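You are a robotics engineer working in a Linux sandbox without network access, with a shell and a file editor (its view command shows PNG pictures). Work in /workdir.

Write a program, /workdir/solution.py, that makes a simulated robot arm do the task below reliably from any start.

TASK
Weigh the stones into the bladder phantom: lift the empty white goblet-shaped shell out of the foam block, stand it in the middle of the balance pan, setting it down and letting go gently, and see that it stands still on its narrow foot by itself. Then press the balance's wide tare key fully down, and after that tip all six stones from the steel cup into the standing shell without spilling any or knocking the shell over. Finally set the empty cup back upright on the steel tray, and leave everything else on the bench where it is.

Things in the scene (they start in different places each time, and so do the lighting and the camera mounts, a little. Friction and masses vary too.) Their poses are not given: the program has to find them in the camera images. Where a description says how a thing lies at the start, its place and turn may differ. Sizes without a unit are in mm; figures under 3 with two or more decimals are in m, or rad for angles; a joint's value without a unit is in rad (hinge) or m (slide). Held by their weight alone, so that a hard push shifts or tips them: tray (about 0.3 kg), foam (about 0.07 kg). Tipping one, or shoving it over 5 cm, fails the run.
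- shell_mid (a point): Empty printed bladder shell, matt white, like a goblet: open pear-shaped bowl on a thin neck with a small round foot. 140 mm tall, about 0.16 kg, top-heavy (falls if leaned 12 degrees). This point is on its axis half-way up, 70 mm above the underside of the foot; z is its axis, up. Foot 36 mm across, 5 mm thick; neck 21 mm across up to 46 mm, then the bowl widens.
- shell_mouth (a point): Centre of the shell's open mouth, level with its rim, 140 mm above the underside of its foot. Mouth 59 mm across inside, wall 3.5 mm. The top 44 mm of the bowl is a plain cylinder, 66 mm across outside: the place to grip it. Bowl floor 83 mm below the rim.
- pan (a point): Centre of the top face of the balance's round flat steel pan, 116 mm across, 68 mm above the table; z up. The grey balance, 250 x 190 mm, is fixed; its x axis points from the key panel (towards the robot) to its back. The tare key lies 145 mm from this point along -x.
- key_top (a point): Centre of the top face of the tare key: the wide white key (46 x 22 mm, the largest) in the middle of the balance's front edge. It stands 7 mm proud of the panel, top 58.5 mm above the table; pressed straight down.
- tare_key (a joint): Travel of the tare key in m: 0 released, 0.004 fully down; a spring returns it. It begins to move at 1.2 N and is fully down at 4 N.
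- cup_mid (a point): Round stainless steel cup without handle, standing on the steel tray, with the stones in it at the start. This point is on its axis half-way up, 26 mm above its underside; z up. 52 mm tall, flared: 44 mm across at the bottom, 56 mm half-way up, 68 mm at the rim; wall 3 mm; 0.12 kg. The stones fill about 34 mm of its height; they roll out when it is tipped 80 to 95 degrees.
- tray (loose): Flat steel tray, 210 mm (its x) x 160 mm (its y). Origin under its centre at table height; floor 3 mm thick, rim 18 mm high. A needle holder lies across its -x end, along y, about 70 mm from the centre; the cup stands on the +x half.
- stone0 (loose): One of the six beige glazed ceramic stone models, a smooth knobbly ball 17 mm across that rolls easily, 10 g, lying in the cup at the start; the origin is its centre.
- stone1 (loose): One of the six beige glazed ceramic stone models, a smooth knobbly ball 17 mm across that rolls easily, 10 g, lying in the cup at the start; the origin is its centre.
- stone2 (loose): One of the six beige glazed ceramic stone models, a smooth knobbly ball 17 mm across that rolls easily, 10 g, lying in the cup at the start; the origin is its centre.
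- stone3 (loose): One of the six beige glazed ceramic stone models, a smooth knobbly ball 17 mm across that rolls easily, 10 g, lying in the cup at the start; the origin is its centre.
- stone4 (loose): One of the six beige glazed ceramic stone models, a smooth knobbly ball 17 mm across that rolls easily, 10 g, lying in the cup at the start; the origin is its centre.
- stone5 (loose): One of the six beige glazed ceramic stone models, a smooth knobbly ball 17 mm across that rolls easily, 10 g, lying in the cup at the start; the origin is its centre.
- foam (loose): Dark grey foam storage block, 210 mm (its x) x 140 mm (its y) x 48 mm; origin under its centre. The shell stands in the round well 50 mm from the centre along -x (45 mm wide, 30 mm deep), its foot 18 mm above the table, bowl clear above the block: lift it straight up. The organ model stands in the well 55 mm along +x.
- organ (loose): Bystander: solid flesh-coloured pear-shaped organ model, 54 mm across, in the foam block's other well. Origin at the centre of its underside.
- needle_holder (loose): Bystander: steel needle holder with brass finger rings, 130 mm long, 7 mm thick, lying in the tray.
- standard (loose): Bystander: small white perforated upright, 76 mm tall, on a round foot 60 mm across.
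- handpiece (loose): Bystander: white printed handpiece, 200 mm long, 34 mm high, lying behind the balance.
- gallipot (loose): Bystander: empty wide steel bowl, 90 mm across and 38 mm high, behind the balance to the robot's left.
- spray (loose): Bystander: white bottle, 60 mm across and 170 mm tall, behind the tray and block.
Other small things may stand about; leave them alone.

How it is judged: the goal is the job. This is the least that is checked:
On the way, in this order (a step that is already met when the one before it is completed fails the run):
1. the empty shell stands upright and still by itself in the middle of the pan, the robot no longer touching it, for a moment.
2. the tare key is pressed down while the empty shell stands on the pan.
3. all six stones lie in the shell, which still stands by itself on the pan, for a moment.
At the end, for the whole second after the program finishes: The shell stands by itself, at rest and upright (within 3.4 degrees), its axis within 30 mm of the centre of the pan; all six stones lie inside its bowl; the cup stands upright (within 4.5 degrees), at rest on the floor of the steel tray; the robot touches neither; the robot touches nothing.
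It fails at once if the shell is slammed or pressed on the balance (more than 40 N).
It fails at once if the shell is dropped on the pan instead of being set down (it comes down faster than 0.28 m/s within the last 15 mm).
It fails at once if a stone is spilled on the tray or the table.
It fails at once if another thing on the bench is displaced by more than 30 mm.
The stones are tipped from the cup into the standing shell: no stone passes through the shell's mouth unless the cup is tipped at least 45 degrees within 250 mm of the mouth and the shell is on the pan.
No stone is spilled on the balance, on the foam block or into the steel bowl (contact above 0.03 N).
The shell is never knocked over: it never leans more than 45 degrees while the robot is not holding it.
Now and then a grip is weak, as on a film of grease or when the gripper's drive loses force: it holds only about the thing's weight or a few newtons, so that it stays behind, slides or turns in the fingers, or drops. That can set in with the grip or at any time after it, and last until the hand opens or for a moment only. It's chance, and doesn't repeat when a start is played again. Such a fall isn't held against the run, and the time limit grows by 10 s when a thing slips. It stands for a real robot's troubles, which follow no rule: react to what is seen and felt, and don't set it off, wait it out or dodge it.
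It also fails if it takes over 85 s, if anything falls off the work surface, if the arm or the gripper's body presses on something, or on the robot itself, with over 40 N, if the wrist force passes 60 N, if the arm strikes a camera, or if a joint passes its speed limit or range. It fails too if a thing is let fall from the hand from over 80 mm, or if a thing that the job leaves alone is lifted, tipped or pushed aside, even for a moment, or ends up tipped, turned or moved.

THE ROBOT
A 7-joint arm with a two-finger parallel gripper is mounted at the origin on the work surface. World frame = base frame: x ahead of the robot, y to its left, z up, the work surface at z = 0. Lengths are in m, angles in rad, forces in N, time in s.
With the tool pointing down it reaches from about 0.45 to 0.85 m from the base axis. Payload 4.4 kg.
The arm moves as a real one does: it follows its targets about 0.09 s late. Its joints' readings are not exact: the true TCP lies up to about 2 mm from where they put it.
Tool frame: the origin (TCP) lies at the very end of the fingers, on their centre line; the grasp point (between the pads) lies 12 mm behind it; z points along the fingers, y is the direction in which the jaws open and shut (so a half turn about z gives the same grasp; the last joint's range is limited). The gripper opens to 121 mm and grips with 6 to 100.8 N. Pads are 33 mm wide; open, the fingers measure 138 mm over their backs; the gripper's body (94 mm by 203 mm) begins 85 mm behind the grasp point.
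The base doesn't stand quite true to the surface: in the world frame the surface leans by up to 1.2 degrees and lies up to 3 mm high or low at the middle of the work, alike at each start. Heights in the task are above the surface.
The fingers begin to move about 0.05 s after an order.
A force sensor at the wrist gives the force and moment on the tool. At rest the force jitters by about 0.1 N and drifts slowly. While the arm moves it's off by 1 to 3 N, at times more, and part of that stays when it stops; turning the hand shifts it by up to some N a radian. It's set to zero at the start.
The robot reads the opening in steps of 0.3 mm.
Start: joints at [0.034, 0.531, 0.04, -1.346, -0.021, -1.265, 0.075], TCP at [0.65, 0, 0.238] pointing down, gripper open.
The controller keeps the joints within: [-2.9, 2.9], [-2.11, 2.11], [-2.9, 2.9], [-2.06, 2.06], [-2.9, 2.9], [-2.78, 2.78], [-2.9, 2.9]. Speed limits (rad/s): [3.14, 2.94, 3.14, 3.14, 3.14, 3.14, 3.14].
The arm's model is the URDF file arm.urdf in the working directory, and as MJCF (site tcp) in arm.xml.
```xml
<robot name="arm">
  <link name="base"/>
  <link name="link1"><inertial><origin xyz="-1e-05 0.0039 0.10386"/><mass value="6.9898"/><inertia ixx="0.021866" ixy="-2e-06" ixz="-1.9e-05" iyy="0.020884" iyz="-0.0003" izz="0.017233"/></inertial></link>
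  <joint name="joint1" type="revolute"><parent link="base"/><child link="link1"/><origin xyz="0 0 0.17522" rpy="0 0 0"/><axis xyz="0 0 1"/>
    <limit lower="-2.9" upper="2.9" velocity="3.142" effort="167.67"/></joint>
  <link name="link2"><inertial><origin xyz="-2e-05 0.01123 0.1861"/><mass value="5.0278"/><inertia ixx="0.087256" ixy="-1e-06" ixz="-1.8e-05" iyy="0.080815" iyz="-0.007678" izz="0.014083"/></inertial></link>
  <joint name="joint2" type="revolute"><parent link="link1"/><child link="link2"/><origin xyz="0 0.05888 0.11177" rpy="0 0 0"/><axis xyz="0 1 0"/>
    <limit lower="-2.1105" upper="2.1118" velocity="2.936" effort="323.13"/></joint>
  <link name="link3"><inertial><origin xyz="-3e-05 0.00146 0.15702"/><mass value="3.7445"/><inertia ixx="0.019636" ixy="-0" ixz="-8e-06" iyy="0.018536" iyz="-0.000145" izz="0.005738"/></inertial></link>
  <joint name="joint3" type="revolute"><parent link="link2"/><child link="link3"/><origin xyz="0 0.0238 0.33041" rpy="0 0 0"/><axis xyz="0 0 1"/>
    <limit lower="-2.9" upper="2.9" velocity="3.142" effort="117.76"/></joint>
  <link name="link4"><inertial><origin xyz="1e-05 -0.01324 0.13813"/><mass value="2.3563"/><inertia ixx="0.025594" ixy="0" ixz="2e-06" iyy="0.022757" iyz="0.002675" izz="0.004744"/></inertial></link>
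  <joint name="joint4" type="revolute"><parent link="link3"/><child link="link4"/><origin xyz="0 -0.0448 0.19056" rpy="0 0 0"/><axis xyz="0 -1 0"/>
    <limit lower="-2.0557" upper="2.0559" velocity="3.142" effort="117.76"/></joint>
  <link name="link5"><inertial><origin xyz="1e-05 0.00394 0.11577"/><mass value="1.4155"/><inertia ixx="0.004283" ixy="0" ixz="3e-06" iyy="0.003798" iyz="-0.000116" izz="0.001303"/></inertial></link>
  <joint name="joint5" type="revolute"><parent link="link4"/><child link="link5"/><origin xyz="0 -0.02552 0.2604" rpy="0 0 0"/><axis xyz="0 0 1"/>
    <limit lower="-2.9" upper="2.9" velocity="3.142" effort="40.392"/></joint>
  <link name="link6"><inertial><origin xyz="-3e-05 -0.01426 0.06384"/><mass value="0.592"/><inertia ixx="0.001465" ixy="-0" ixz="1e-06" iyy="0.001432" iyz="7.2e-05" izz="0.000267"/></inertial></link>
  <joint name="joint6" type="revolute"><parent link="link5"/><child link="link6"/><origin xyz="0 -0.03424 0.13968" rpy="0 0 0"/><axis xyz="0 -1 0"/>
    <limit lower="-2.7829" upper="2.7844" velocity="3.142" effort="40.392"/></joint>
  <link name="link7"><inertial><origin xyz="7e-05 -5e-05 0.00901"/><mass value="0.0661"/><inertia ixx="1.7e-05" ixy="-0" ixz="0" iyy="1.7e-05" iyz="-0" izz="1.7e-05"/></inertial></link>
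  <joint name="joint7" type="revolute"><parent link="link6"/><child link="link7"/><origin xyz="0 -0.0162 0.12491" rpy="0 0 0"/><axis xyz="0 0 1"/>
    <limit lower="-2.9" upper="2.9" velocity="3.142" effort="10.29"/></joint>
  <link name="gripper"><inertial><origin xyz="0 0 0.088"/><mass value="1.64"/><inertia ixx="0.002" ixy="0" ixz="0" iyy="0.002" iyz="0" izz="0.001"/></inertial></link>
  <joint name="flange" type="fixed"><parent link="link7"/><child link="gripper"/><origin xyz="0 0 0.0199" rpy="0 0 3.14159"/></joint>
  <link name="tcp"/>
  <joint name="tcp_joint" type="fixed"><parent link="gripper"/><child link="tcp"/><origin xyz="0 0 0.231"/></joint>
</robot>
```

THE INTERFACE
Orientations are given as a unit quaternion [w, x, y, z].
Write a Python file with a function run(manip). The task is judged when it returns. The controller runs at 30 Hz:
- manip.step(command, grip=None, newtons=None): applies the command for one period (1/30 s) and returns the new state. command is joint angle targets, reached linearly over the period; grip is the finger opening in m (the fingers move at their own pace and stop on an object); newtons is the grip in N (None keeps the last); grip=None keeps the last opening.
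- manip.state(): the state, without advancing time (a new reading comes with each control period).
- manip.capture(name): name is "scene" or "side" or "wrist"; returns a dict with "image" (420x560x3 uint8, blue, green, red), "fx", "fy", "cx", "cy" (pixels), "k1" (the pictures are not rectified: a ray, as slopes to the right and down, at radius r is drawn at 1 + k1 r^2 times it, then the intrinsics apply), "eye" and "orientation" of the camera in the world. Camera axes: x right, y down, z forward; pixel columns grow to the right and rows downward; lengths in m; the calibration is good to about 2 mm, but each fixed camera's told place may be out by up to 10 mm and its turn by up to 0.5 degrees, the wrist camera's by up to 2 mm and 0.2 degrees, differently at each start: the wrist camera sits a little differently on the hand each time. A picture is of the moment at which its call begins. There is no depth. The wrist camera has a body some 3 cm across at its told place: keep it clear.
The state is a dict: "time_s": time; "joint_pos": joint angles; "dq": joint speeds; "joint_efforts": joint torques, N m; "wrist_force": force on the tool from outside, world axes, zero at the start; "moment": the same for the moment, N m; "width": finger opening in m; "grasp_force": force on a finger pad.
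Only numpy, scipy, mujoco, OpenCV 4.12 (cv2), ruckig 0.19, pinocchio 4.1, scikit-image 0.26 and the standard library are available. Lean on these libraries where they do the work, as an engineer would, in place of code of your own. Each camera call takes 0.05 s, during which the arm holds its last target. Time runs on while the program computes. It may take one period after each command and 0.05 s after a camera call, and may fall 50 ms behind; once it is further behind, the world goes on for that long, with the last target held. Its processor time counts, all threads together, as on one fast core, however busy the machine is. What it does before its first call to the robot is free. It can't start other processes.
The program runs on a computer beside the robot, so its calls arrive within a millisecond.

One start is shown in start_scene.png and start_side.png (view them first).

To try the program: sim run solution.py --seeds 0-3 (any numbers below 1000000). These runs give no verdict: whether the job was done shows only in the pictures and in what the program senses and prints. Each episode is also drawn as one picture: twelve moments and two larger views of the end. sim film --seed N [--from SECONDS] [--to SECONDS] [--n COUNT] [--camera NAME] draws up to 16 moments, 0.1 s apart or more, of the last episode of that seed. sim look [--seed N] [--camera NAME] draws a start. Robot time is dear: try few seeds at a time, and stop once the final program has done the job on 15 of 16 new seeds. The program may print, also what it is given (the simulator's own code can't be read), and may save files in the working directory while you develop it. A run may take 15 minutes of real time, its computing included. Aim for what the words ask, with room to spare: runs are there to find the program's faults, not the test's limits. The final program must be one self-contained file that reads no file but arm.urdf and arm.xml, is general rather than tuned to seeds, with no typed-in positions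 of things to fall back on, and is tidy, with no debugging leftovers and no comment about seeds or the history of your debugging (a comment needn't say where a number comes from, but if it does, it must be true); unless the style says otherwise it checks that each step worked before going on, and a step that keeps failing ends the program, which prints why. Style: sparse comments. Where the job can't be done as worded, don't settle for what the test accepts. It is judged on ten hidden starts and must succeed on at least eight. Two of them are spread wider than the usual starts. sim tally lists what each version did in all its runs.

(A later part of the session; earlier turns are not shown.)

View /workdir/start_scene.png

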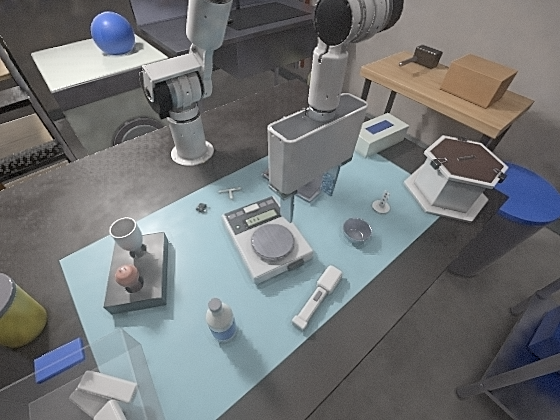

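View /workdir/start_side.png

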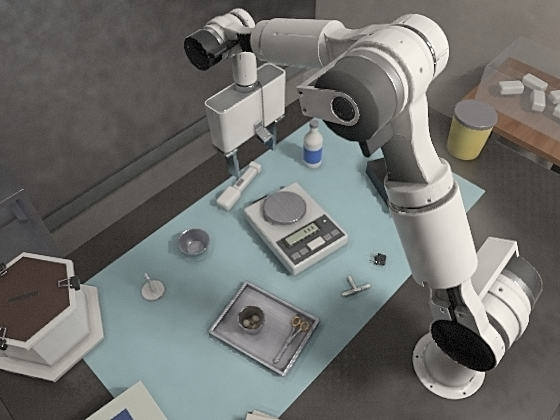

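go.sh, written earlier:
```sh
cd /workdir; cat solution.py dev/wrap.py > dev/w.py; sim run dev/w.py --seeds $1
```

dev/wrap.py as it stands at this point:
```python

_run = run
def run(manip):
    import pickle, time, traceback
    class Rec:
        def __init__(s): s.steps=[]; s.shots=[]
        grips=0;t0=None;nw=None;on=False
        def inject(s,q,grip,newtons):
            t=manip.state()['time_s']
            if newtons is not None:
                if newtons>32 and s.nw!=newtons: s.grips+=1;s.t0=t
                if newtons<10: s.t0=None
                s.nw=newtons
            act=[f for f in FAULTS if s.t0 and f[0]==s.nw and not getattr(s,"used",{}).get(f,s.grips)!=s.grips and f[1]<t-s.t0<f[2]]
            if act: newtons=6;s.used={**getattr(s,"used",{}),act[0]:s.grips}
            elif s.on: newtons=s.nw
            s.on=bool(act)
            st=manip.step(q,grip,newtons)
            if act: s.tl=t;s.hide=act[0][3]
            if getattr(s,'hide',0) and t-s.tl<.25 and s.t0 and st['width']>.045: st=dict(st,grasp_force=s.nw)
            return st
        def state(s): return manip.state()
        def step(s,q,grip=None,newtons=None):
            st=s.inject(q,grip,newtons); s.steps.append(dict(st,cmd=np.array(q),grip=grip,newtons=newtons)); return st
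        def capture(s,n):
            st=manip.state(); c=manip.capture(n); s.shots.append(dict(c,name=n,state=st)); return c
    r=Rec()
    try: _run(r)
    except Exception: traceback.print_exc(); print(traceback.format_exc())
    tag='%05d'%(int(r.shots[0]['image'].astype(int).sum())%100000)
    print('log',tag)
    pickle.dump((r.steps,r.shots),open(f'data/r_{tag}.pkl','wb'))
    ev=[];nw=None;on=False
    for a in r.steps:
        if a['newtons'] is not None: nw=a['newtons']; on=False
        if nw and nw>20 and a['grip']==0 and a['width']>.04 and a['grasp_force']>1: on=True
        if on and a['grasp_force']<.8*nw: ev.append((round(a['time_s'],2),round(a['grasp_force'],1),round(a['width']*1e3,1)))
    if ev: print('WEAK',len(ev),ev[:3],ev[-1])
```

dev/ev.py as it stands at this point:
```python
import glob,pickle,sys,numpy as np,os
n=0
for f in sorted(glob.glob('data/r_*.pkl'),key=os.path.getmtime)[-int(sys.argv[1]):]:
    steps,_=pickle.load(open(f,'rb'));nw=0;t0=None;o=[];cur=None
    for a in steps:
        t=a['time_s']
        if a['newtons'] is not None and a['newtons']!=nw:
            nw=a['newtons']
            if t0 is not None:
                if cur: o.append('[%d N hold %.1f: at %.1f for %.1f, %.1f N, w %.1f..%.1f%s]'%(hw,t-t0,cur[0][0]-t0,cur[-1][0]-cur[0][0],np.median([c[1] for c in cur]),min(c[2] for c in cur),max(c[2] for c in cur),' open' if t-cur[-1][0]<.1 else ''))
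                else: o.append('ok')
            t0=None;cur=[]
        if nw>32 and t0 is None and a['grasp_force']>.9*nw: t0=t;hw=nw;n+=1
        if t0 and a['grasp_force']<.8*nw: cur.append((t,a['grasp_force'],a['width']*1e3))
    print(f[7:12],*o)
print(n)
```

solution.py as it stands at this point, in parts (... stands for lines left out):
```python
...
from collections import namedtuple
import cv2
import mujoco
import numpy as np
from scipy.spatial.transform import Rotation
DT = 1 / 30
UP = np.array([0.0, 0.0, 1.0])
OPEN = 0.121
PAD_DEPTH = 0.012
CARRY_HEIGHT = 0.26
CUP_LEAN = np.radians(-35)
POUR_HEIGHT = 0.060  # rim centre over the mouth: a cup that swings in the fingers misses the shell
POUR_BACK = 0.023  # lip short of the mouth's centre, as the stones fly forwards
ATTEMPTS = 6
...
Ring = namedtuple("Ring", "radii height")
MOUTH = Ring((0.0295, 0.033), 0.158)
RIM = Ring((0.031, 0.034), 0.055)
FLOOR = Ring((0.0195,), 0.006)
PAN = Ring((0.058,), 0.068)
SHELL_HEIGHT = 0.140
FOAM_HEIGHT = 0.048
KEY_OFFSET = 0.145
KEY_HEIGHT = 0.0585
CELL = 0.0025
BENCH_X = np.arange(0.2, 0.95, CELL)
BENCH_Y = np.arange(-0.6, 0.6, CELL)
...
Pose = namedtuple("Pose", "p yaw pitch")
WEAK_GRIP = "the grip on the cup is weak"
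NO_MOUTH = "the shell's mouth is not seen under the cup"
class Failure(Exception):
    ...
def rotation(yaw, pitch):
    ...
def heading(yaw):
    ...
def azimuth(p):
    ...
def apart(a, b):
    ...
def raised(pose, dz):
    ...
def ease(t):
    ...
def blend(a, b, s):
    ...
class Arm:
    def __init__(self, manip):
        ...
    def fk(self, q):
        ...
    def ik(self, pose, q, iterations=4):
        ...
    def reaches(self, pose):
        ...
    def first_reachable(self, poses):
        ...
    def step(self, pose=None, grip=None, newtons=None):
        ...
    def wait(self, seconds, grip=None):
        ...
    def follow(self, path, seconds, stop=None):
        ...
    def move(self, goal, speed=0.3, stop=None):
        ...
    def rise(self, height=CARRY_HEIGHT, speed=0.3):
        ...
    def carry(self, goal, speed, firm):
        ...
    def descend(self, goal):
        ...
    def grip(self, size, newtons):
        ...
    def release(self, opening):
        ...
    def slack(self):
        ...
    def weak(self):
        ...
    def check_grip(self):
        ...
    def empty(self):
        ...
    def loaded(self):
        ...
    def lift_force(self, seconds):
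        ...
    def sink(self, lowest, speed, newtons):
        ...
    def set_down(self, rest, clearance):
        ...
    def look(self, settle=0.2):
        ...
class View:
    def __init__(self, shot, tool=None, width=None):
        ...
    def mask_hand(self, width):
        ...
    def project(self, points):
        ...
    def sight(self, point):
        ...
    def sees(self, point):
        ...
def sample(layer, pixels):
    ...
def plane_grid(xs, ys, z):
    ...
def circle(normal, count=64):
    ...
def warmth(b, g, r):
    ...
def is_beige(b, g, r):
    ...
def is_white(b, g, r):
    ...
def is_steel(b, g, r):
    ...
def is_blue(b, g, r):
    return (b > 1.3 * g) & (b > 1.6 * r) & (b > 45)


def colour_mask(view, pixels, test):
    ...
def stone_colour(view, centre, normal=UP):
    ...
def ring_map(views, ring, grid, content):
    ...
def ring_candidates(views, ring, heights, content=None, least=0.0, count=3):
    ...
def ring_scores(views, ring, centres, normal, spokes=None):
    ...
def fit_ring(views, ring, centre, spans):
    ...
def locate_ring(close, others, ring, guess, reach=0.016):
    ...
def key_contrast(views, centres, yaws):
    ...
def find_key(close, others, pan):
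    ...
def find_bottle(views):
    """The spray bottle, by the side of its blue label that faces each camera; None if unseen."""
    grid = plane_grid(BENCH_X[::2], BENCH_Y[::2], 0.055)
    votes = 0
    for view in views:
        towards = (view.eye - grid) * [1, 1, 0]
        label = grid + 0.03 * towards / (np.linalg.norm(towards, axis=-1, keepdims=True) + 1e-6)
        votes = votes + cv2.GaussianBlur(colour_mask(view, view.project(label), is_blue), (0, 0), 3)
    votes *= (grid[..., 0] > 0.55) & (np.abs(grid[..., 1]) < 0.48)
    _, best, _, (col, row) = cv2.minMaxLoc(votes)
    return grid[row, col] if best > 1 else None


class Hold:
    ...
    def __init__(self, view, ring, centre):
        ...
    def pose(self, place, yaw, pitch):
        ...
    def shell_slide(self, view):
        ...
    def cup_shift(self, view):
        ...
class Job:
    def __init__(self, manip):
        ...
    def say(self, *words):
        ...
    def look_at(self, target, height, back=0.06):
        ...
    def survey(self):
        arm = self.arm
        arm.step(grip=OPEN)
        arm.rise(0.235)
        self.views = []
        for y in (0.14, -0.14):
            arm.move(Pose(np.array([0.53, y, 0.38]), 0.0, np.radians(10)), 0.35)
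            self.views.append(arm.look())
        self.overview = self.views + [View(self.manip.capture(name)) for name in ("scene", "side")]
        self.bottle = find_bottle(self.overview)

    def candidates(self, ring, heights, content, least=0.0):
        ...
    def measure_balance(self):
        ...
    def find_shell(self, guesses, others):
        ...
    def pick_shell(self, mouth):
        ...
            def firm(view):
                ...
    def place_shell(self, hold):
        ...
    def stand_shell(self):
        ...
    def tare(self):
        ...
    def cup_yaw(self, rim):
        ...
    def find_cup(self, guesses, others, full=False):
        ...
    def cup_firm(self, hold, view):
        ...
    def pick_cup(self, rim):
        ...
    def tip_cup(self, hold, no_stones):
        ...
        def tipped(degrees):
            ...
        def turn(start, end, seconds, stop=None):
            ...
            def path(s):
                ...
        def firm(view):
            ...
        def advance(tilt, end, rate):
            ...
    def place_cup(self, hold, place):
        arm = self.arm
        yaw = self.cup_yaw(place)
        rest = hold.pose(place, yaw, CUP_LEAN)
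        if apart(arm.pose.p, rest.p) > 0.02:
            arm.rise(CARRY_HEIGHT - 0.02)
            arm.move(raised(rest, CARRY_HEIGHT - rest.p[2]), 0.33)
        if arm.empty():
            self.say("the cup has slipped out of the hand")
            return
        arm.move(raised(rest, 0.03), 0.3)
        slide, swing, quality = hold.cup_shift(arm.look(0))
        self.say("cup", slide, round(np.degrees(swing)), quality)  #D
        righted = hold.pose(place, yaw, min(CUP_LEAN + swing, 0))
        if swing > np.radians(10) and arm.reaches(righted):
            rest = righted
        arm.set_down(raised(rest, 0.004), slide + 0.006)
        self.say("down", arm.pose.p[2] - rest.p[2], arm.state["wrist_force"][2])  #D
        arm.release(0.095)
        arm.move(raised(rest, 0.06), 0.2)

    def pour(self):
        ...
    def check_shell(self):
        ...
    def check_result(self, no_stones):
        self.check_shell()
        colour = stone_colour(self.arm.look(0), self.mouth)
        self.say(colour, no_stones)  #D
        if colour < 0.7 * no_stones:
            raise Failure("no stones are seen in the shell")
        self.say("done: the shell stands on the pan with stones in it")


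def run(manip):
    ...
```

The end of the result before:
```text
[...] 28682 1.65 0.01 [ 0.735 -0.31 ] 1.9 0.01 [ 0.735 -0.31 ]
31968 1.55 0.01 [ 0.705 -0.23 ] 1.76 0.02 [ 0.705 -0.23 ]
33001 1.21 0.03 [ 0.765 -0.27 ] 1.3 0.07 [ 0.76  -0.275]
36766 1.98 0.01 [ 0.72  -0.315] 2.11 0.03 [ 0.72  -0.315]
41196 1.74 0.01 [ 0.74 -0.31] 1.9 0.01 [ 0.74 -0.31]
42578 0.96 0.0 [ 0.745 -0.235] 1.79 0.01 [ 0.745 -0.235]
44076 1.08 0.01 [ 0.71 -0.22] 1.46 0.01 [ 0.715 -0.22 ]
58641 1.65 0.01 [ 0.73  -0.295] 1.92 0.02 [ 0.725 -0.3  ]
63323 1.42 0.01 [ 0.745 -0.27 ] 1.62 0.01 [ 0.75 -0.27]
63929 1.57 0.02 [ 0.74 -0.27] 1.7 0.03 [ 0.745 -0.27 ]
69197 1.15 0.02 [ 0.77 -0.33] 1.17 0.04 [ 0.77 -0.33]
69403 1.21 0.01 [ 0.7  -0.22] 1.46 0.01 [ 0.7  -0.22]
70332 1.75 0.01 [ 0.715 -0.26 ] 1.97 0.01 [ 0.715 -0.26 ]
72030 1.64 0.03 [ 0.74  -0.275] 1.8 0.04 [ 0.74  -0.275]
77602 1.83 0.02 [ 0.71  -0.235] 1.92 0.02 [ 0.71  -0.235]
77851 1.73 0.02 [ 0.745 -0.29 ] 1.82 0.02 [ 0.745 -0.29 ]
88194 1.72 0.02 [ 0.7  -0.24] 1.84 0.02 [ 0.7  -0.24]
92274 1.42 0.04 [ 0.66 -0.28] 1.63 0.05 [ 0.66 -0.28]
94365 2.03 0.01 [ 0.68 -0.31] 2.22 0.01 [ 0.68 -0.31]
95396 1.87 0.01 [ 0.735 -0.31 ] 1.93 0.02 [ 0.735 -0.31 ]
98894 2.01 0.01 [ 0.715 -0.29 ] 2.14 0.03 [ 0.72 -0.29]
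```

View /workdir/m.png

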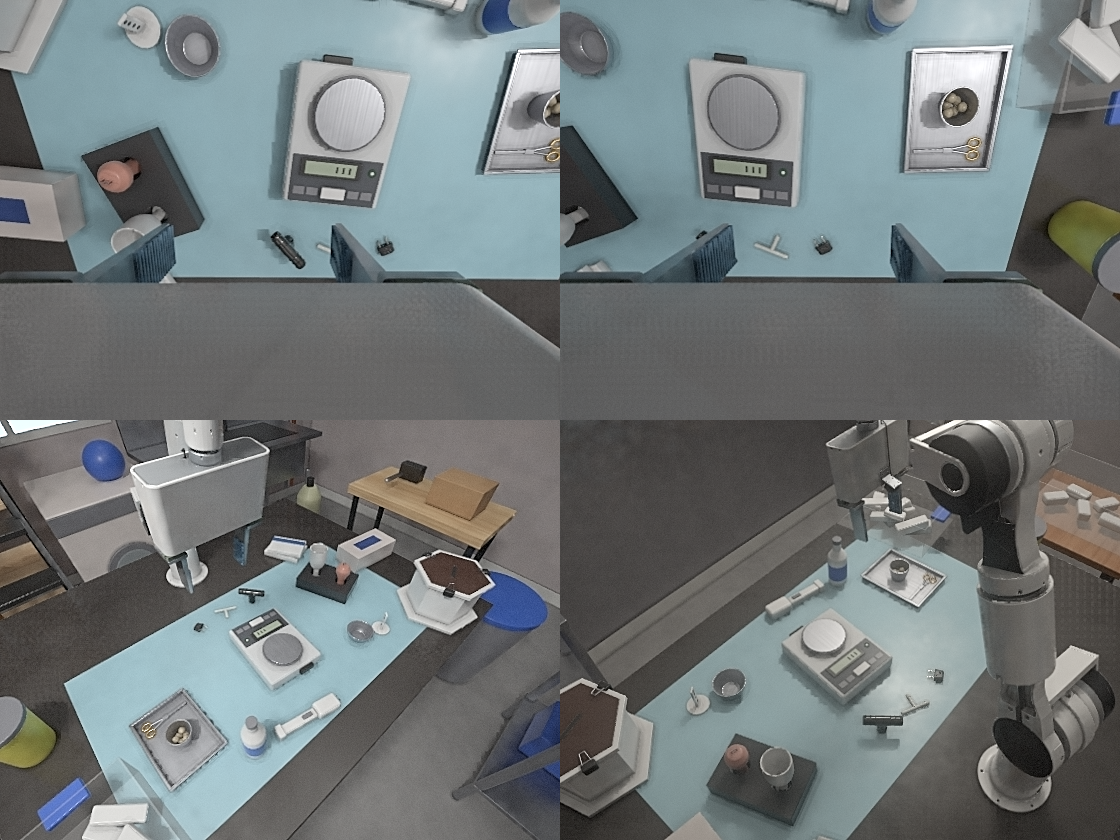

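```bash
cd /workdir; python - <<'E'
s=open('solution.py').read()
def rep(a,b):
    global s
    assert s.count(a)==1,(a,s.count(a)); s=s.replace(a,b)
rep("(b > 1.3 * g) & (b > 1.6 * r) & (b > 45)","(b > 1.25 * g) & (b > 1.45 * r) & (b > 35)")
rep("if best > 1 else None","if best > 0.5 else None")
rep("[0.53, y, 0.38]","[0.515, y, 0.38]")
open('dev/debug_version.py','w').write(s)
s=''.join(l for l in s.splitlines(True) if not l.rstrip().endswith('#D'))
rep("slide, swing, quality = hold.cup_shift(arm.look(0))","slide, swing, _ = hold.cup_shift(arm.look(0))")
rep('''        colour = stone_colour(self.arm.look(0), self.mouth)
        if colour <''','''        if stone_colour(self.arm.look(0), self.mouth) <''')
open('solution.py','w').write(s)
w=open('dev/wrap.py').read()
w=w.replace("    try: _run(r)\n","""    jobs=[];init=Job.__init__
    def keep(s,m): init(s,m);jobs.append(s)
    Job.__init__=keep
    try: _run(r);jobs[0].survey()
""")
open('dev/wrap.py','w').write(w)
E
cat > dev/diff.py <<'E'
import glob,pickle,sys,numpy as np,os,cv2
I=[]
for f in sorted(glob.glob('data/r_*.pkl'),key=os.path.getmtime)[-int(sys.argv[1]):]:
    _,S=pickle.load(open(f,'rb'));row=[]
    for k in (0,1,2):
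        a,b=S[k]['image'],S[k-4]['image']
        d=np.abs(cv2.GaussianBlur(a.astype(float),(0,0),1)-cv2.GaussianBlur(b.astype(float),(0,0),1)).max(2)
        im=(b*.75).astype(np.uint8);im[...,2]=np.maximum(im[...,2],np.where(d>22,255,0))
        row.append(im[:280] if k<2 else im[110:390])
    im=np.hstack(row);cv2.putText(im,f[7:12],(3,15),0,.5,(0,255,255),1);I.append(im)
cv2.imwrite('m.png',np.vstack(I[:4]));cv2.imwrite('m2.png',np.vstack(I[4:]))
E
sh dev/go.sh 200-207 | grep -v -e drawn -e printed | cut -c1-120; python dev/ev.py 8; python dev/diff.py 8
```

View /workdir/m.png

View /workdir/m2.png

```text
seed 200: ran (51.43 s, 0.21 s of it while the program computed)
  peaks (): {'wrist_N': 14.78, 'joint_speed': 0.6}
     17.0 s: the shell stands on the pan
     21.4 s: the tare key went fully down
     44.2 s: the cup stands empty on the tray
     47.3 s: done: the shell stands on the pan with stones in it
    log 12905
seed 201: ran (51.84 s, 0.19 s of it while the program computed)
  peaks (): {'wrist_N': 14.49, 'joint_speed': 0.6}
     16.8 s: the shell stands on the pan
     21.6 s: the tare key went fully down
     44.4 s: the cup stands empty on the tray
     47.7 s: done: the shell stands on the pan with stones in it
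    log 03413
seed 202: ran (51.51 s, 0.19 s of it while the program computed)
  peaks (): {'wrist_N': 15.17, 'joint_speed': 0.6}
     16.4 s: the shell stands on the pan
     21.0 s: the tare key went fully down
     44.0 s: the cup stands empty on the tray
     47.4 s: done: the shell stands on the pan with stones in it
    log 38086
seed 203: ran (61.65 s, 0.2 s of it while the program computed)
  peaks (): {'wrist_N': 14.81, 'joint_speed': 0.6}
     16.2 s: the shell stands on the pan
     20.7 s: the tare key went fully down
     26.3 s: the grip on the cup is weak; putting it back
     31.5 s: the grip on the cup is weak; putting it back
     53.9 s: the cup stands empty on the tray
     57.5 s: done: the shell stands on the pan with stones in it
    log 24101
    WEAK 46 [(26.05, 53.3, 64.0), (26.13, 26.7, 64.6), (26.17, 26.3, 64.6)] (32.07, 32.7, 64.6)
seed 204: ran (55.89 s, 0.19 s of it while the program computed)
  peaks (): {'wrist_N': 14.1, 'joint_speed': 0.57}
     16.3 s: the shell stands on the pan
     21.1 s: the tare key went fully down
     26.0 s: the grip on the cup is weak; putting it back
     48.9 s: the cup stands empty on the tray
     51.8 s: done: the shell stands on the pan with stones in it
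    log 17681
    WEAK 21 [(25.71, 39.9, 64.3), (25.74, 15.6, 64.9), (25.82, 11.1, 65.2)] (26.48, 11.0, 65.2)
seed 205: ran (51.35 s, 0.2 s of it while the program computed)
  peaks (): {'wrist_N': 15.08, 'joint_speed': 0.59}
     16.7 s: the shell stands on the pan
     21.7 s: the tare key went fully down
     44.0 s: the cup stands empty on the tray
     47.1 s: done: the shell stands on the pan with stones in it
    log 99980
seed 206: ran (51.64 s, 0.19 s of it while the program computed)
  peaks (): {'wrist_N': 14.94, 'joint_speed': 0.56}
     16.2 s: the shell stands on the pan
     20.7 s: the tare key went fully down
     44.7 s: the cup stands empty on the tray
     47.5 s: done: the shell stands on the pan with stones in it
    log 29492
seed 207: ran (51.21 s, 0.19 s of it while the program computed)
  peaks (): {'wrist_N': 13.76, 'joint_speed': 0.57}
     16.3 s: the shell stands on the pan
     20.9 s: the tare key went fully down
     44.5 s: the cup stands empty on the tray
     47.1 s: done: the shell stands on the pan with stones in it
    log 62295
8 run
12905 ok ok
03413 ok ok
38086 ok ok
24101 ok [95 N hold 1.0: at 0.2 for 0.8, 26.2 N, w 64.0..64.6 open] [95 N hold 1.0: at 0.2 for 0.8, 32.7 N, w 64.3..64.6 open] ok
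99980 ok ok
29492 ok ok
62295 ok ok
17681 ok [95 N hold 0.9: at 0.1 for 0.8, 11.0 N, w 64.3..65.2 open] ok
19
```

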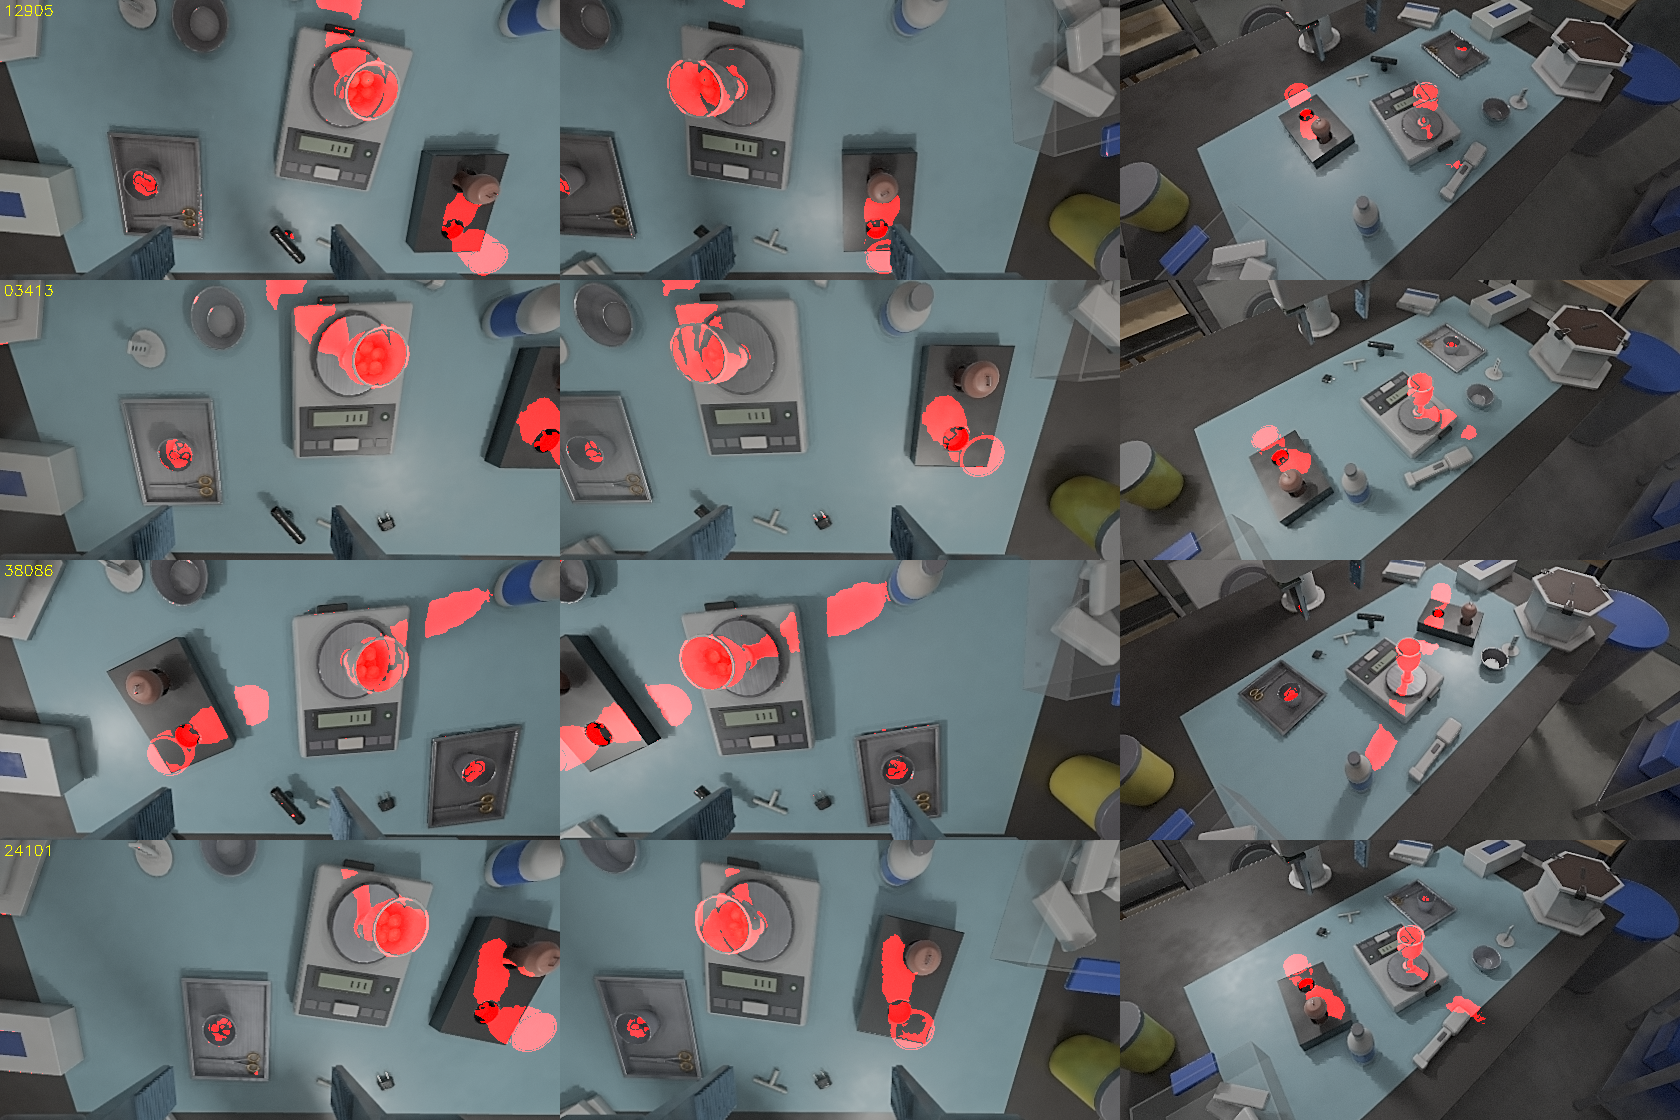

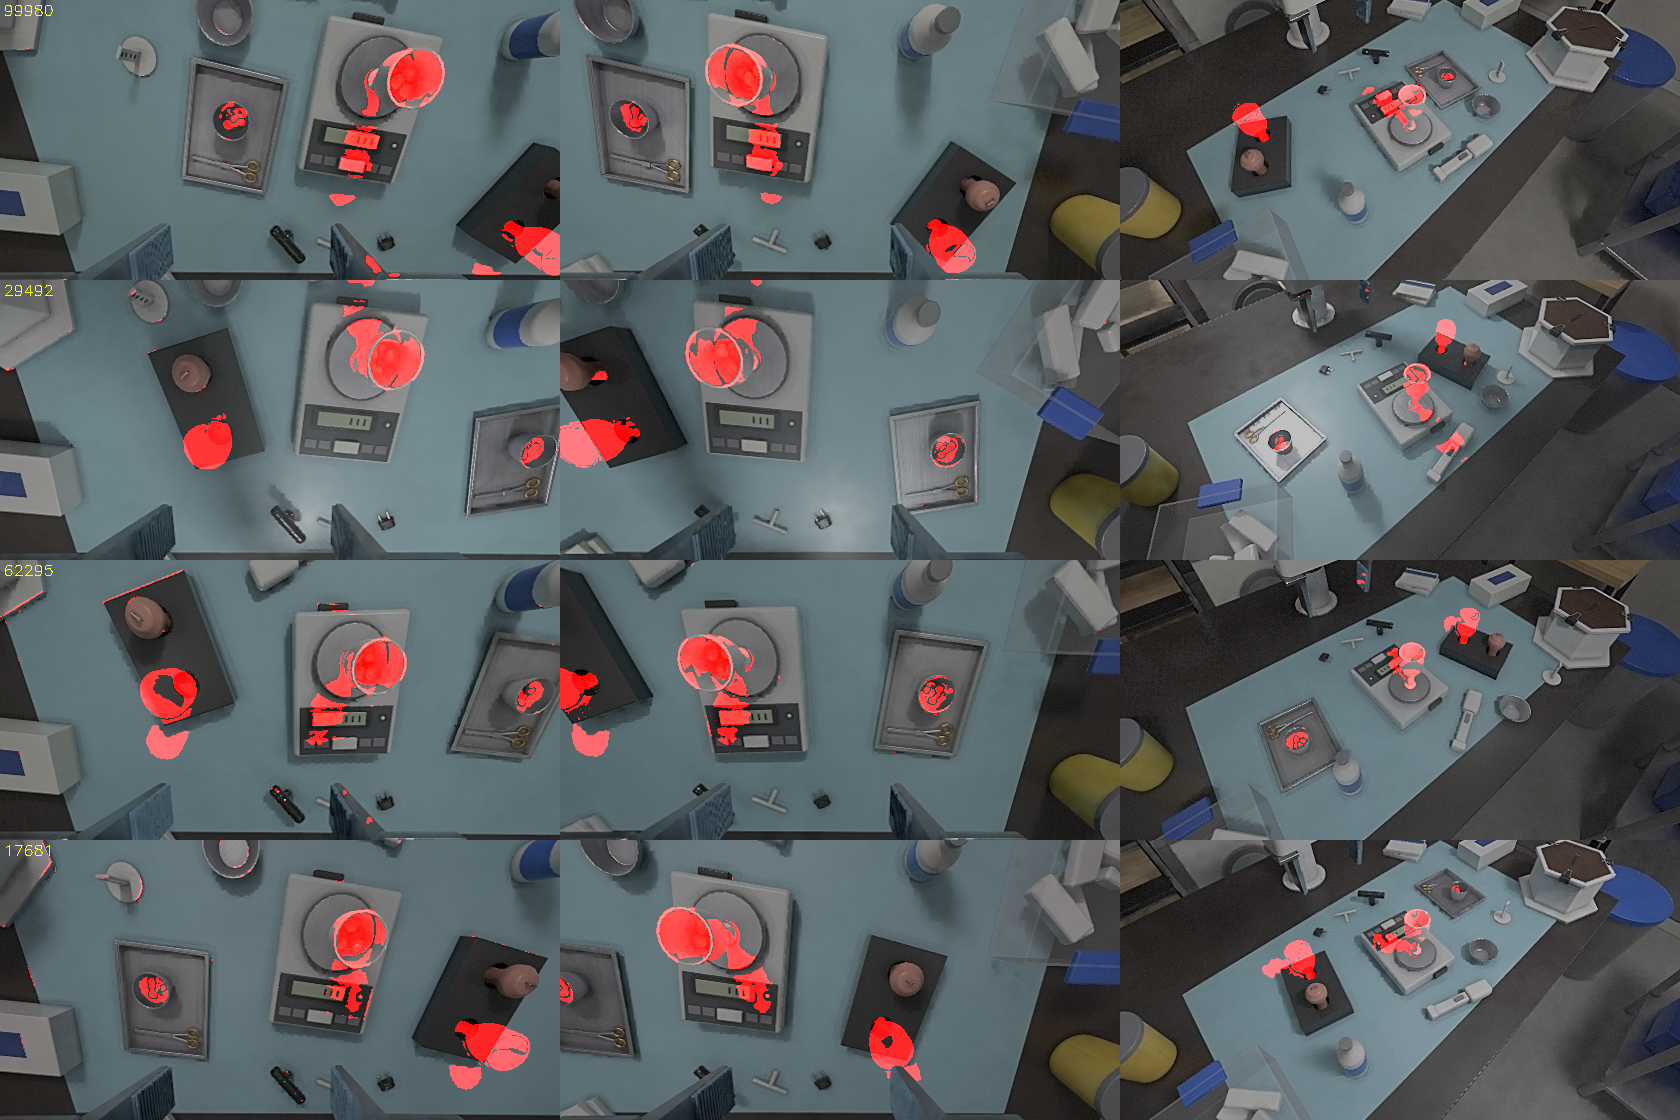

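```bash
cd /workdir; sed -n '/^class Hold/,$p' solution.py; grep -n "#" solution.py; awk 'length>120' solution.py | wc -l; wc -l solution.py
```

```bash
cd /workdir; sim run solution.py --seeds 300-307 | sed -E 's/forces smoothed.*limit//' | grep -v printed | cut -c1-120
```

```text
class Hold:
    """A vessel just gripped upright: the centre and axis of its opening, in the tool frame."""

    def __init__(self, view, ring, centre):
        p, rot = view.tool
        self.axis = rot.T @ UP
        expected = rot.T @ (centre - p) * [1, 0, 1]
        seen, _ = fit_ring([view], ring, p + rot @ expected, 0.004 * rot.T[:2])
        self.centre = rot.T @ (seen - p)

    def pose(self, place, yaw, pitch):
        """The hand's pose that brings the centre of the opening to a place."""
        return Pose(place - rotation(yaw, pitch) @ self.centre, yaw, pitch)

    def shell_slide(self, view):
        p, rot = view.tool
        slides = np.arange(-0.002, 0.04, 0.0005)
        centres = p + (self.centre - slides[:, None] * self.axis) @ rot.T
        scores = ring_scores([view], MOUTH, centres, rot @ self.axis) - 1.5 * np.abs(slides)
        return max(slides[scores.argmax()], 0.0)

    def cup_shift(self, view):
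        """How far the cup has slid down and swung back about the pads, and how well its rim is seen."""
        p, rot = view.tool
        slides = np.arange(-0.002, 0.0121, 0.001)
        fits = []
        for swing in np.radians(np.arange(-12, 76, 3)):
            axis = rot @ Rotation.from_rotvec([0, swing, 0]).apply(self.axis)
            rims = p + (self.centre - (slides[:, None] + 0.004) * self.axis) @ rot.T + 0.004 * axis
            rim = ring_scores([view], RIM, rims, axis)
            best = (rim - 8 * np.abs(slides)).argmax()
            # Stones hide the front of the floor, so only its rear edge counts.
            spokes = circle(axis)
            rear = spokes[spokes @ np.cross(axis, rot[:, 1]) < 0]
            floor = ring_scores([view], FLOOR, rims[best:best + 1] - (RIM.height - FLOOR.height) * axis, axis, rear)
            fits.append((rim[best] - 8 * abs(slides[best]), floor[0], max(slides[best], 0.0), swing))
        rim, floor, slide, swing = np.array(fits).T
        scores = rim + floor - 0.15 * np.abs(swing)
        small = swing < np.radians(16)
        if floor[small].max() > 0.19 and rim[small].max() > rim.max() - 0.1:
            scores *= small
        best = scores.argmax()
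        return slide[best], swing[best], rim[best]


class Job:
    def __init__(self, manip):
        self.manip = manip
        self.arm = Arm(manip)

    def say(self, *words):
        print(f"{self.arm.state['time_s']:5.1f} s:", *words)

    def look_at(self, target, height, back=0.06):
        yaw = azimuth(target)
        pose = self.arm.first_reachable(Pose(target + height * UP - back * heading(yaw), yaw, pitch)
                                        for pitch in np.radians(np.arange(0, 40, 4)))
        self.arm.move(pose, 0.35)
        return self.arm.look()

    def survey(self):
        arm = self.arm
        arm.step(grip=OPEN)
        arm.rise(0.235)
        self.views = []
        for y in (0.14, -0.14):
            arm.move(Pose(np.array([0.515, y, 0.38]), 0.0, np.radians(10)), 0.35)
            self.views.append(arm.look())
        self.overview = self.views + [View(self.manip.capture(name)) for name in ("scene", "side")]
        self.bottle = find_bottle(self.overview)

    def candidates(self, ring, heights, content, least=0.0):
        return ring_candidates(self.overview, ring, np.array(heights) + self.pan[2] - PAN.height, content, least)

    def measure_balance(self):
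        for guess in ring_candidates(self.overview, PAN, [PAN.height]):
            view = self.look_at(guess, 0.19, 0.11)
            pan, quality = locate_ring(view, [], PAN, guess)
            self.key, self.key_yaw, contrast = find_key(view, self.views, pan)
            self.pan = pan + (self.key[2] + PAN.height - KEY_HEIGHT - pan[2]) * view.sight(pan)
            if quality > 0.35 and contrast > 20:
                self.views.append(view)
                return
        raise Failure("the balance was not found")

    def find_shell(self, guesses, others):
        """The mouth of the shell, if it stands upright and still at one of the guesses."""
        for guess in guesses:
            self.arm.rise(guess[2] + 0.04)
            view = self.look_at(guess, max(0.05, 0.225 - guess[2]))
            mouth, quality = locate_ring(view, others, MOUTH, guess)
            if quality > 0.42:
                for _ in range(5):
                    before, (mouth, quality) = mouth, locate_ring(self.arm.look(0.25), [], MOUTH, mouth, 0.008)
                    if quality > 0.42 and apart(before, mouth) < 0.001:
                        return mouth
        return None

    def pick_shell(self, mouth):
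        """Lifts the shell above everything near it; puts it back and returns None if the grip does not hold."""
        arm = self.arm
        yaw = azimuth(mouth)
        grasp = arm.first_reachable(Pose(mouth - 0.028 * UP + PAD_DEPTH * rotation(yaw, pitch)[:, 2], yaw, pitch)
                                    for pitch in np.radians(np.arange(0, 33, 4)))
        arm.step(grip=0.1)
        arm.move(raised(grasp, 0.06))
        if not arm.descend(grasp):
            return None
        if arm.grip(2 * MOUTH.radii[1], 35):
            hold = Hold(arm.look(0), MOUTH, mouth)

            def firm(view):
                return arm.check_grip() and hold.shell_slide(view) < 0.007

            if (arm.carry(raised(grasp, 0.018), 0.1, firm) and firm(arm.look(0.05))
                    and arm.carry(raised(grasp, max(0.285 - mouth[2], 0.03)), 0.2, firm)):
                return hold
            self.say("the grip on the shell is weak; putting it back")
            if not arm.empty():
                arm.set_down(grasp, hold.shell_slide(arm.look(0)) + 0.006)
        arm.release(0.1)
        arm.rise(max(grasp.p[2] + 0.06, arm.pose.p[2] + 0.04), 0.2)
        return None

    def place_shell(self, hold):
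        arm = self.arm
        stand = hold.pose(self.pan + SHELL_HEIGHT * UP, azimuth(self.pan), arm.pose.pitch)
        arm.move(raised(stand, 0.075), 0.3)
        if arm.empty():
            self.say("the shell has slipped out of the hand")
            return
        slide = hold.shell_slide(arm.look(0))
        arm.set_down(stand, slide + 0.013)
        if not arm.weak():
            felt = np.clip(arm.pose.p[2] - stand.p[2] - slide, -0.005, 0.005) * UP
            self.pan, self.key = self.pan + felt, self.key + felt
        arm.release(0.11)
        arm.move(raised(arm.pose, 0.07), 0.18)

    def stand_shell(self):
        mouth = self.find_shell(self.candidates(MOUTH, [MOUTH.height], is_white), self.views)
        for _ in range(ATTEMPTS):
            if mouth is None:
                self.survey()
                heights = [MOUTH.height] + [SHELL_HEIGHT + base for base in (0, FOAM_HEIGHT, PAN.height)]
                mouth = self.find_shell(self.candidates(MOUTH, heights, is_white, 0.45), self.views)
            if mouth is None:
                raise Failure("no upright shell was found")
            hold = self.pick_shell(mouth)
            if hold:
                self.place_shell(hold)
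                mouth = self.pan + SHELL_HEIGHT * UP
            mouth = self.find_shell([mouth], [])
            if mouth is not None and apart(mouth, self.pan) < 0.012:
                self.mouth = mouth
                self.say("the shell stands on the pan")
                return
        raise Failure("the shell could not be stood on the pan")

    def tare(self):
        arm = self.arm
        for _ in range(3):
            target = self.key - 0.002 * heading(self.key_yaw)
            lowest = arm.first_reachable(Pose(target - 0.012 * UP, self.key_yaw, pitch)
                                         for pitch in np.radians(np.arange(0, 15, 2)))
            arm.step(grip=0, newtons=30)
            arm.move(raised(lowest, 0.2))
            arm.move(raised(lowest, 0.023), 0.25)
            arm.wait(0.15)
            free = arm.lift_force(0.2)
            arm.sink(lowest.p[2], 0.012, free + 0.9)
            top = arm.pose.p[2]
            arm.sink(lowest.p[2], 0.007, free + 7)
            arm.wait(0.1)
            load, travel = arm.lift_force(0.3) - free, top - arm.pose.p[2]
            arm.rise()
            if load > 6 and travel > 0.002:
                self.say("the tare key went fully down")
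                return
            arm.wait(0.7, grip=OPEN)
            self.key, self.key_yaw, _ = find_key(arm.look(), self.views, self.pan)
        raise Failure("the tare key did not go down")

    def cup_yaw(self, rim):
        """Leans the hand as far towards the base as the elbow allows, and clear of the bottle."""
        side = np.sign(rim[1] - self.pan[1])
        options = []
        for inward in np.radians(np.arange(48, -60, -6)):
            yaw = azimuth(rim) - side * (np.pi / 2 - inward)
            if self.arm.reaches(Pose(rim - 0.025 * UP, yaw, CUP_LEAN)):
                gap = np.inf
                if self.bottle is not None:
                    x, y, _ = rotation(yaw, 0).T @ (self.bottle - rim)
                    gap = np.hypot(max(abs(x + 0.05) - 0.1, 0), max(abs(y) - 0.102, 0)) - 0.03
                if gap > 0.025:
                    return yaw
                options.append((gap, yaw))
        if not options:
            raise Failure("the cup is out of the arm's reach")
        return max(options)[1]

    def find_cup(self, guesses, others, full=False):
        """The rim of the cup and the colour of what is in it, if it stands at one of the guesses."""
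        arm = self.arm
        arm.step(grip=OPEN)
        for guess in guesses:
            yaw = self.cup_yaw(guess)
            vantage = arm.first_reachable(Pose(guess + 0.09 * UP - 0.04 * heading(yaw), yaw, pitch)
                                          for pitch in np.radians([-20, -15, -10, -5, 0, -25, -30, -35]))
            if apart(arm.pose.p, vantage.p) > 0.08:
                arm.rise()
                arm.move(raised(vantage, CARRY_HEIGHT - vantage.p[2]), 0.4)
            arm.move(vantage)
            view = arm.look()
            rim, quality = locate_ring(view, others, RIM, guess)
            colour = stone_colour(view, rim)
            if quality > 0.36 and (colour > 0.03 or not full):
                return rim, colour
        return None, None

    def cup_firm(self, hold, view):
        slide, swing, quality = hold.cup_shift(view)
        return slide < 0.005 and swing < np.radians(20) and quality > 0.3 and self.arm.check_grip()

    def pick_cup(self, rim):
        """Lifts the cup just off the tray; puts it back and returns None if the grip does not hold."""
        arm = self.arm
        yaw = self.cup_yaw(rim)
        grasp = Pose(rim - 0.009 * UP + PAD_DEPTH * rotation(yaw, CUP_LEAN)[:, 2], yaw, CUP_LEAN)
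        arm.step(grip=0.095)
        arm.move(raised(grasp, 0.045))
        if not arm.descend(grasp):
            return None
        if arm.grip(2 * RIM.radii[1], 95):
            hold = Hold(arm.look(0), RIM, rim)
            arm.move(raised(grasp, 0.012), 0.1, arm.weak)
            if self.cup_firm(hold, arm.look(0.1)):
                return hold
            self.say(WEAK_GRIP + "; putting it back")
            arm.set_down(raised(grasp, 0.008), 0.004)
        arm.release(0.095)
        arm.move(raised(grasp, 0.06), 0.2)
        return None

    def tip_cup(self, hold, no_stones):
        """Pours over the near side of the mouth; returns what cut the pour short, if anything."""
        arm = self.arm
        way = azimuth(self.mouth) - np.sign(arm.pose.p[1] - self.pan[1]) * np.pi / 2

        def tipped(degrees):
            lip = RIM.radii[1] * np.cos(np.radians(min(degrees, 97)))
            early = max(0.0, 1 - degrees / 60) ** 2
            rim = self.mouth + (POUR_HEIGHT + 0.01 * early) * UP - (POUR_BACK + lip + 0.035 * early) * heading(way)
            return hold.pose(rim, way, CUP_LEAN + np.radians(degrees))

        def turn(start, end, seconds, stop=None):
            drift = arm.pose.p - tipped(start).p

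            def path(s):
                pose = tipped(start + (end - start) * s)
                return pose._replace(p=pose.p + (1 - s) * drift)

            return start + (end - start) * arm.follow(path, seconds, stop)

        def firm(view):
            return self.cup_firm(hold, view)

        def advance(tilt, end, rate):
            while True:
                tilt = turn(tilt, end, 0.3 + (end - tilt) / rate, arm.weak)
                arrived = end - tilt < 0.01
                view = arm.look(0.2 if arrived and not arm.weak() else 0)
                if not firm(view):
                    return tilt, None
                if arrived:
                    return tilt, view

        clear = raised(arm.pose, CARRY_HEIGHT - arm.pose.p[2])
        if not (arm.carry(clear, 0.27, firm) and arm.carry(tipped(0), 0.33, firm)):
            return WEAK_GRIP
        tilt, trouble = 0, None
        for end, rate in ((60, 43), (76, 30), (107, 11.5), (122, 20)):
            tilt, view = advance(tilt, end, rate)
            if view is None:
                trouble = WEAK_GRIP
                break
            p, rot = view.tool
            if end == 60:
                mouth, quality = fit_ring([view], MOUTH, self.mouth, [0.008 * UP, 0.005 * rot[:, 1]])
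                if quality < 0.3:
                    trouble = NO_MOUTH
                    break
                self.mouth = mouth - 0.5 * (mouth[2] - self.mouth[2]) * UP
            elif end > 90 and stone_colour(view, p + rot @ hold.centre, rot @ hold.axis) < no_stones:
                break
        turn(tilt, 0, 0.6 + tilt / 75)
        return trouble

    def place_cup(self, hold, place):
        arm = self.arm
        yaw = self.cup_yaw(place)
        rest = hold.pose(place, yaw, CUP_LEAN)
        if apart(arm.pose.p, rest.p) > 0.02:
            arm.rise(CARRY_HEIGHT - 0.02)
            arm.move(raised(rest, CARRY_HEIGHT - rest.p[2]), 0.33)
        if arm.empty():
            self.say("the cup has slipped out of the hand")
            return
        arm.move(raised(rest, 0.03), 0.3)
        slide, swing, _ = hold.cup_shift(arm.look(0))
        righted = hold.pose(place, yaw, min(CUP_LEAN + swing, 0))
        if swing > np.radians(10) and arm.reaches(righted):
            rest = righted
        arm.set_down(raised(rest, 0.004), slide + 0.006)
        arm.release(0.095)
        arm.move(raised(rest, 0.06), 0.2)

    def pour(self):
        rim, colour = self.find_cup(self.candidates(RIM, [RIM.height], is_beige), self.views, full=True)
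        if rim is None:
            raise Failure("the cup was not found")
        place, no_stones, pours = rim, colour / 2, 0
        for _ in range(ATTEMPTS):
            hold = self.pick_cup(rim)
            if hold:
                trouble = self.tip_cup(hold, no_stones) if colour > no_stones else None
                if trouble:
                    self.say(trouble + "; putting it back")
                else:
                    pours += 1
                self.place_cup(hold, place)
                if trouble == NO_MOUTH:
                    self.check_shell()
            rim, colour = self.find_cup([place if hold else rim], [])
            if rim is None:
                self.survey()
                rim, colour = self.find_cup(self.candidates(RIM, [RIM.height], is_steel)[:1], self.views)
            if rim is None:
                raise Failure("the cup no longer stands upright")
            if colour < no_stones and apart(rim, place) < 0.025:
                self.say("the cup stands empty on the tray")
                return no_stones
            if pours == 2:
                break
        raise Failure("the cup could not be emptied")

    def check_shell(self):
        self.arm.rise()
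        self.mouth = self.find_shell([self.mouth], [])
        if self.mouth is None or apart(self.mouth, self.pan) > 0.03:
            raise Failure("the shell no longer stands on the pan")

    def check_result(self, no_stones):
        self.check_shell()
        if stone_colour(self.arm.look(0), self.mouth) < 0.7 * no_stones:
            raise Failure("no stones are seen in the shell")
        self.say("done: the shell stands on the pan with stones in it")


def run(manip):
    cv2.setNumThreads(1)
    job = Job(manip)
    try:
        job.survey()
        job.measure_balance()
        job.stand_shell()
        job.tare()
        job.check_result(job.pour())
    except Failure as reason:
        job.say("stopped:", reason)
15:POUR_HEIGHT = 0.060  # rim centre over the mouth: a cup that swings in the fingers misses the shell
16:POUR_BACK = 0.023  # lip short of the mouth's centre, as the stones fly forwards
19:# Circles to look for: their edge radii, and their height above the bench at the start.
34:# The hand: TCP, heading of its camera side, and its lean from the vertical towards that side.
342:        slack = 5 if view.tool else 13  # the fixed cameras are less well calibrated
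468:            # Stones hide the front of the floor, so only its rear edge counts.
0
806 solution.py
```

```text
seed 300: ran (49.52 s, 0.2 s of it while the program computed)
  peaks (): {'wrist_N': 14.75, 'joint_speed': 0.56}
     17.3 s: the shell stands on the pan
     21.8 s: the tare key went fully down
     45.5 s: the cup stands empty on the tray
     48.1 s: done: the shell stands on the pan with stones in it
seed 301: ran (49.18 s, 0.2 s of it while the program computed)
  peaks (): {'wrist_N': 14.88, 'joint_speed': 0.57}
     16.9 s: the shell stands on the pan
     21.9 s: the tare key went fully down
     44.6 s: the cup stands empty on the tray
     47.8 s: done: the shell stands on the pan with stones in it
seed 302: ran (49.98 s, 0.2 s of it while the program computed)
  peaks (): {'wrist_N': 13.97, 'joint_speed': 0.6}
     16.6 s: the shell stands on the pan
     21.5 s: the tare key went fully down
     44.8 s: the cup stands empty on the tray
     48.6 s: done: the shell stands on the pan with stones in it
seed 303: ran (49.11 s, 0.19 s of it while the program computed)
  peaks (): {'wrist_N': 14.46, 'joint_speed': 0.57}
     16.7 s: the shell stands on the pan
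     21.4 s: the tare key went fully down
     45.1 s: the cup stands empty on the tray
     47.7 s: done: the shell stands on the pan with stones in it
seed 304: ran (49.34 s, 0.19 s of it while the program computed)
  peaks (): {'wrist_N': 15.62, 'joint_speed': 0.57}
     17.1 s: the shell stands on the pan
     22.2 s: the tare key went fully down
     45.1 s: the cup stands empty on the tray
     47.9 s: done: the shell stands on the pan with stones in it
seed 305: ran (55.08 s, 0.18 s of it while the program computed)
  peaks (): {'wrist_N': 14.33, 'joint_speed': 0.56}
     16.4 s: the shell stands on the pan
     21.1 s: the tare key went fully down
     26.3 s: the grip on the cup is weak; putting it back
     50.6 s: the cup stands empty on the tray
     53.7 s: done: the shell stands on the pan with stones in it
seed 306: ran (48.22 s, 0.2 s of it while the program computed)
  peaks (): {'wrist_N': 13.36, 'joint_speed': 0.58}
     16.2 s: the shell stands on the pan
     20.8 s: the tare key went fully down
     43.9 s: the cup stands empty on the tray
     46.8 s: done: the shell stands on the pan with stones in it
seed 307: ran (48.9 s, 0.18 s of it while the program computed)
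  peaks (): {'wrist_N': 14.72, 'joint_speed': 0.56}
     16.8 s: the shell stands on the pan
     21.3 s: the tare key went fully down
     44.8 s: the cup stands empty on the tray
     47.5 s: done: the shell stands on the pan with stones in it
seed 300 drawn, picture: /workdir/pics/film_51_300.png
seed 301 drawn, picture: /workdir/pics/film_51_301.png
seed 302 drawn, picture: /workdir/pics/film_51_302.png
seed 303 drawn, picture: /workdir/pics/film_51_303.png
seed 304 drawn, picture: /workdir/pics/film_51_304.png
seed 305 drawn, picture: /workdir/pics/film_51_305.png
seed 306 drawn, picture: /workdir/pics/film_51_306.png
seed 307 drawn, picture: /workdir/pics/film_51_307.png
8 run
```

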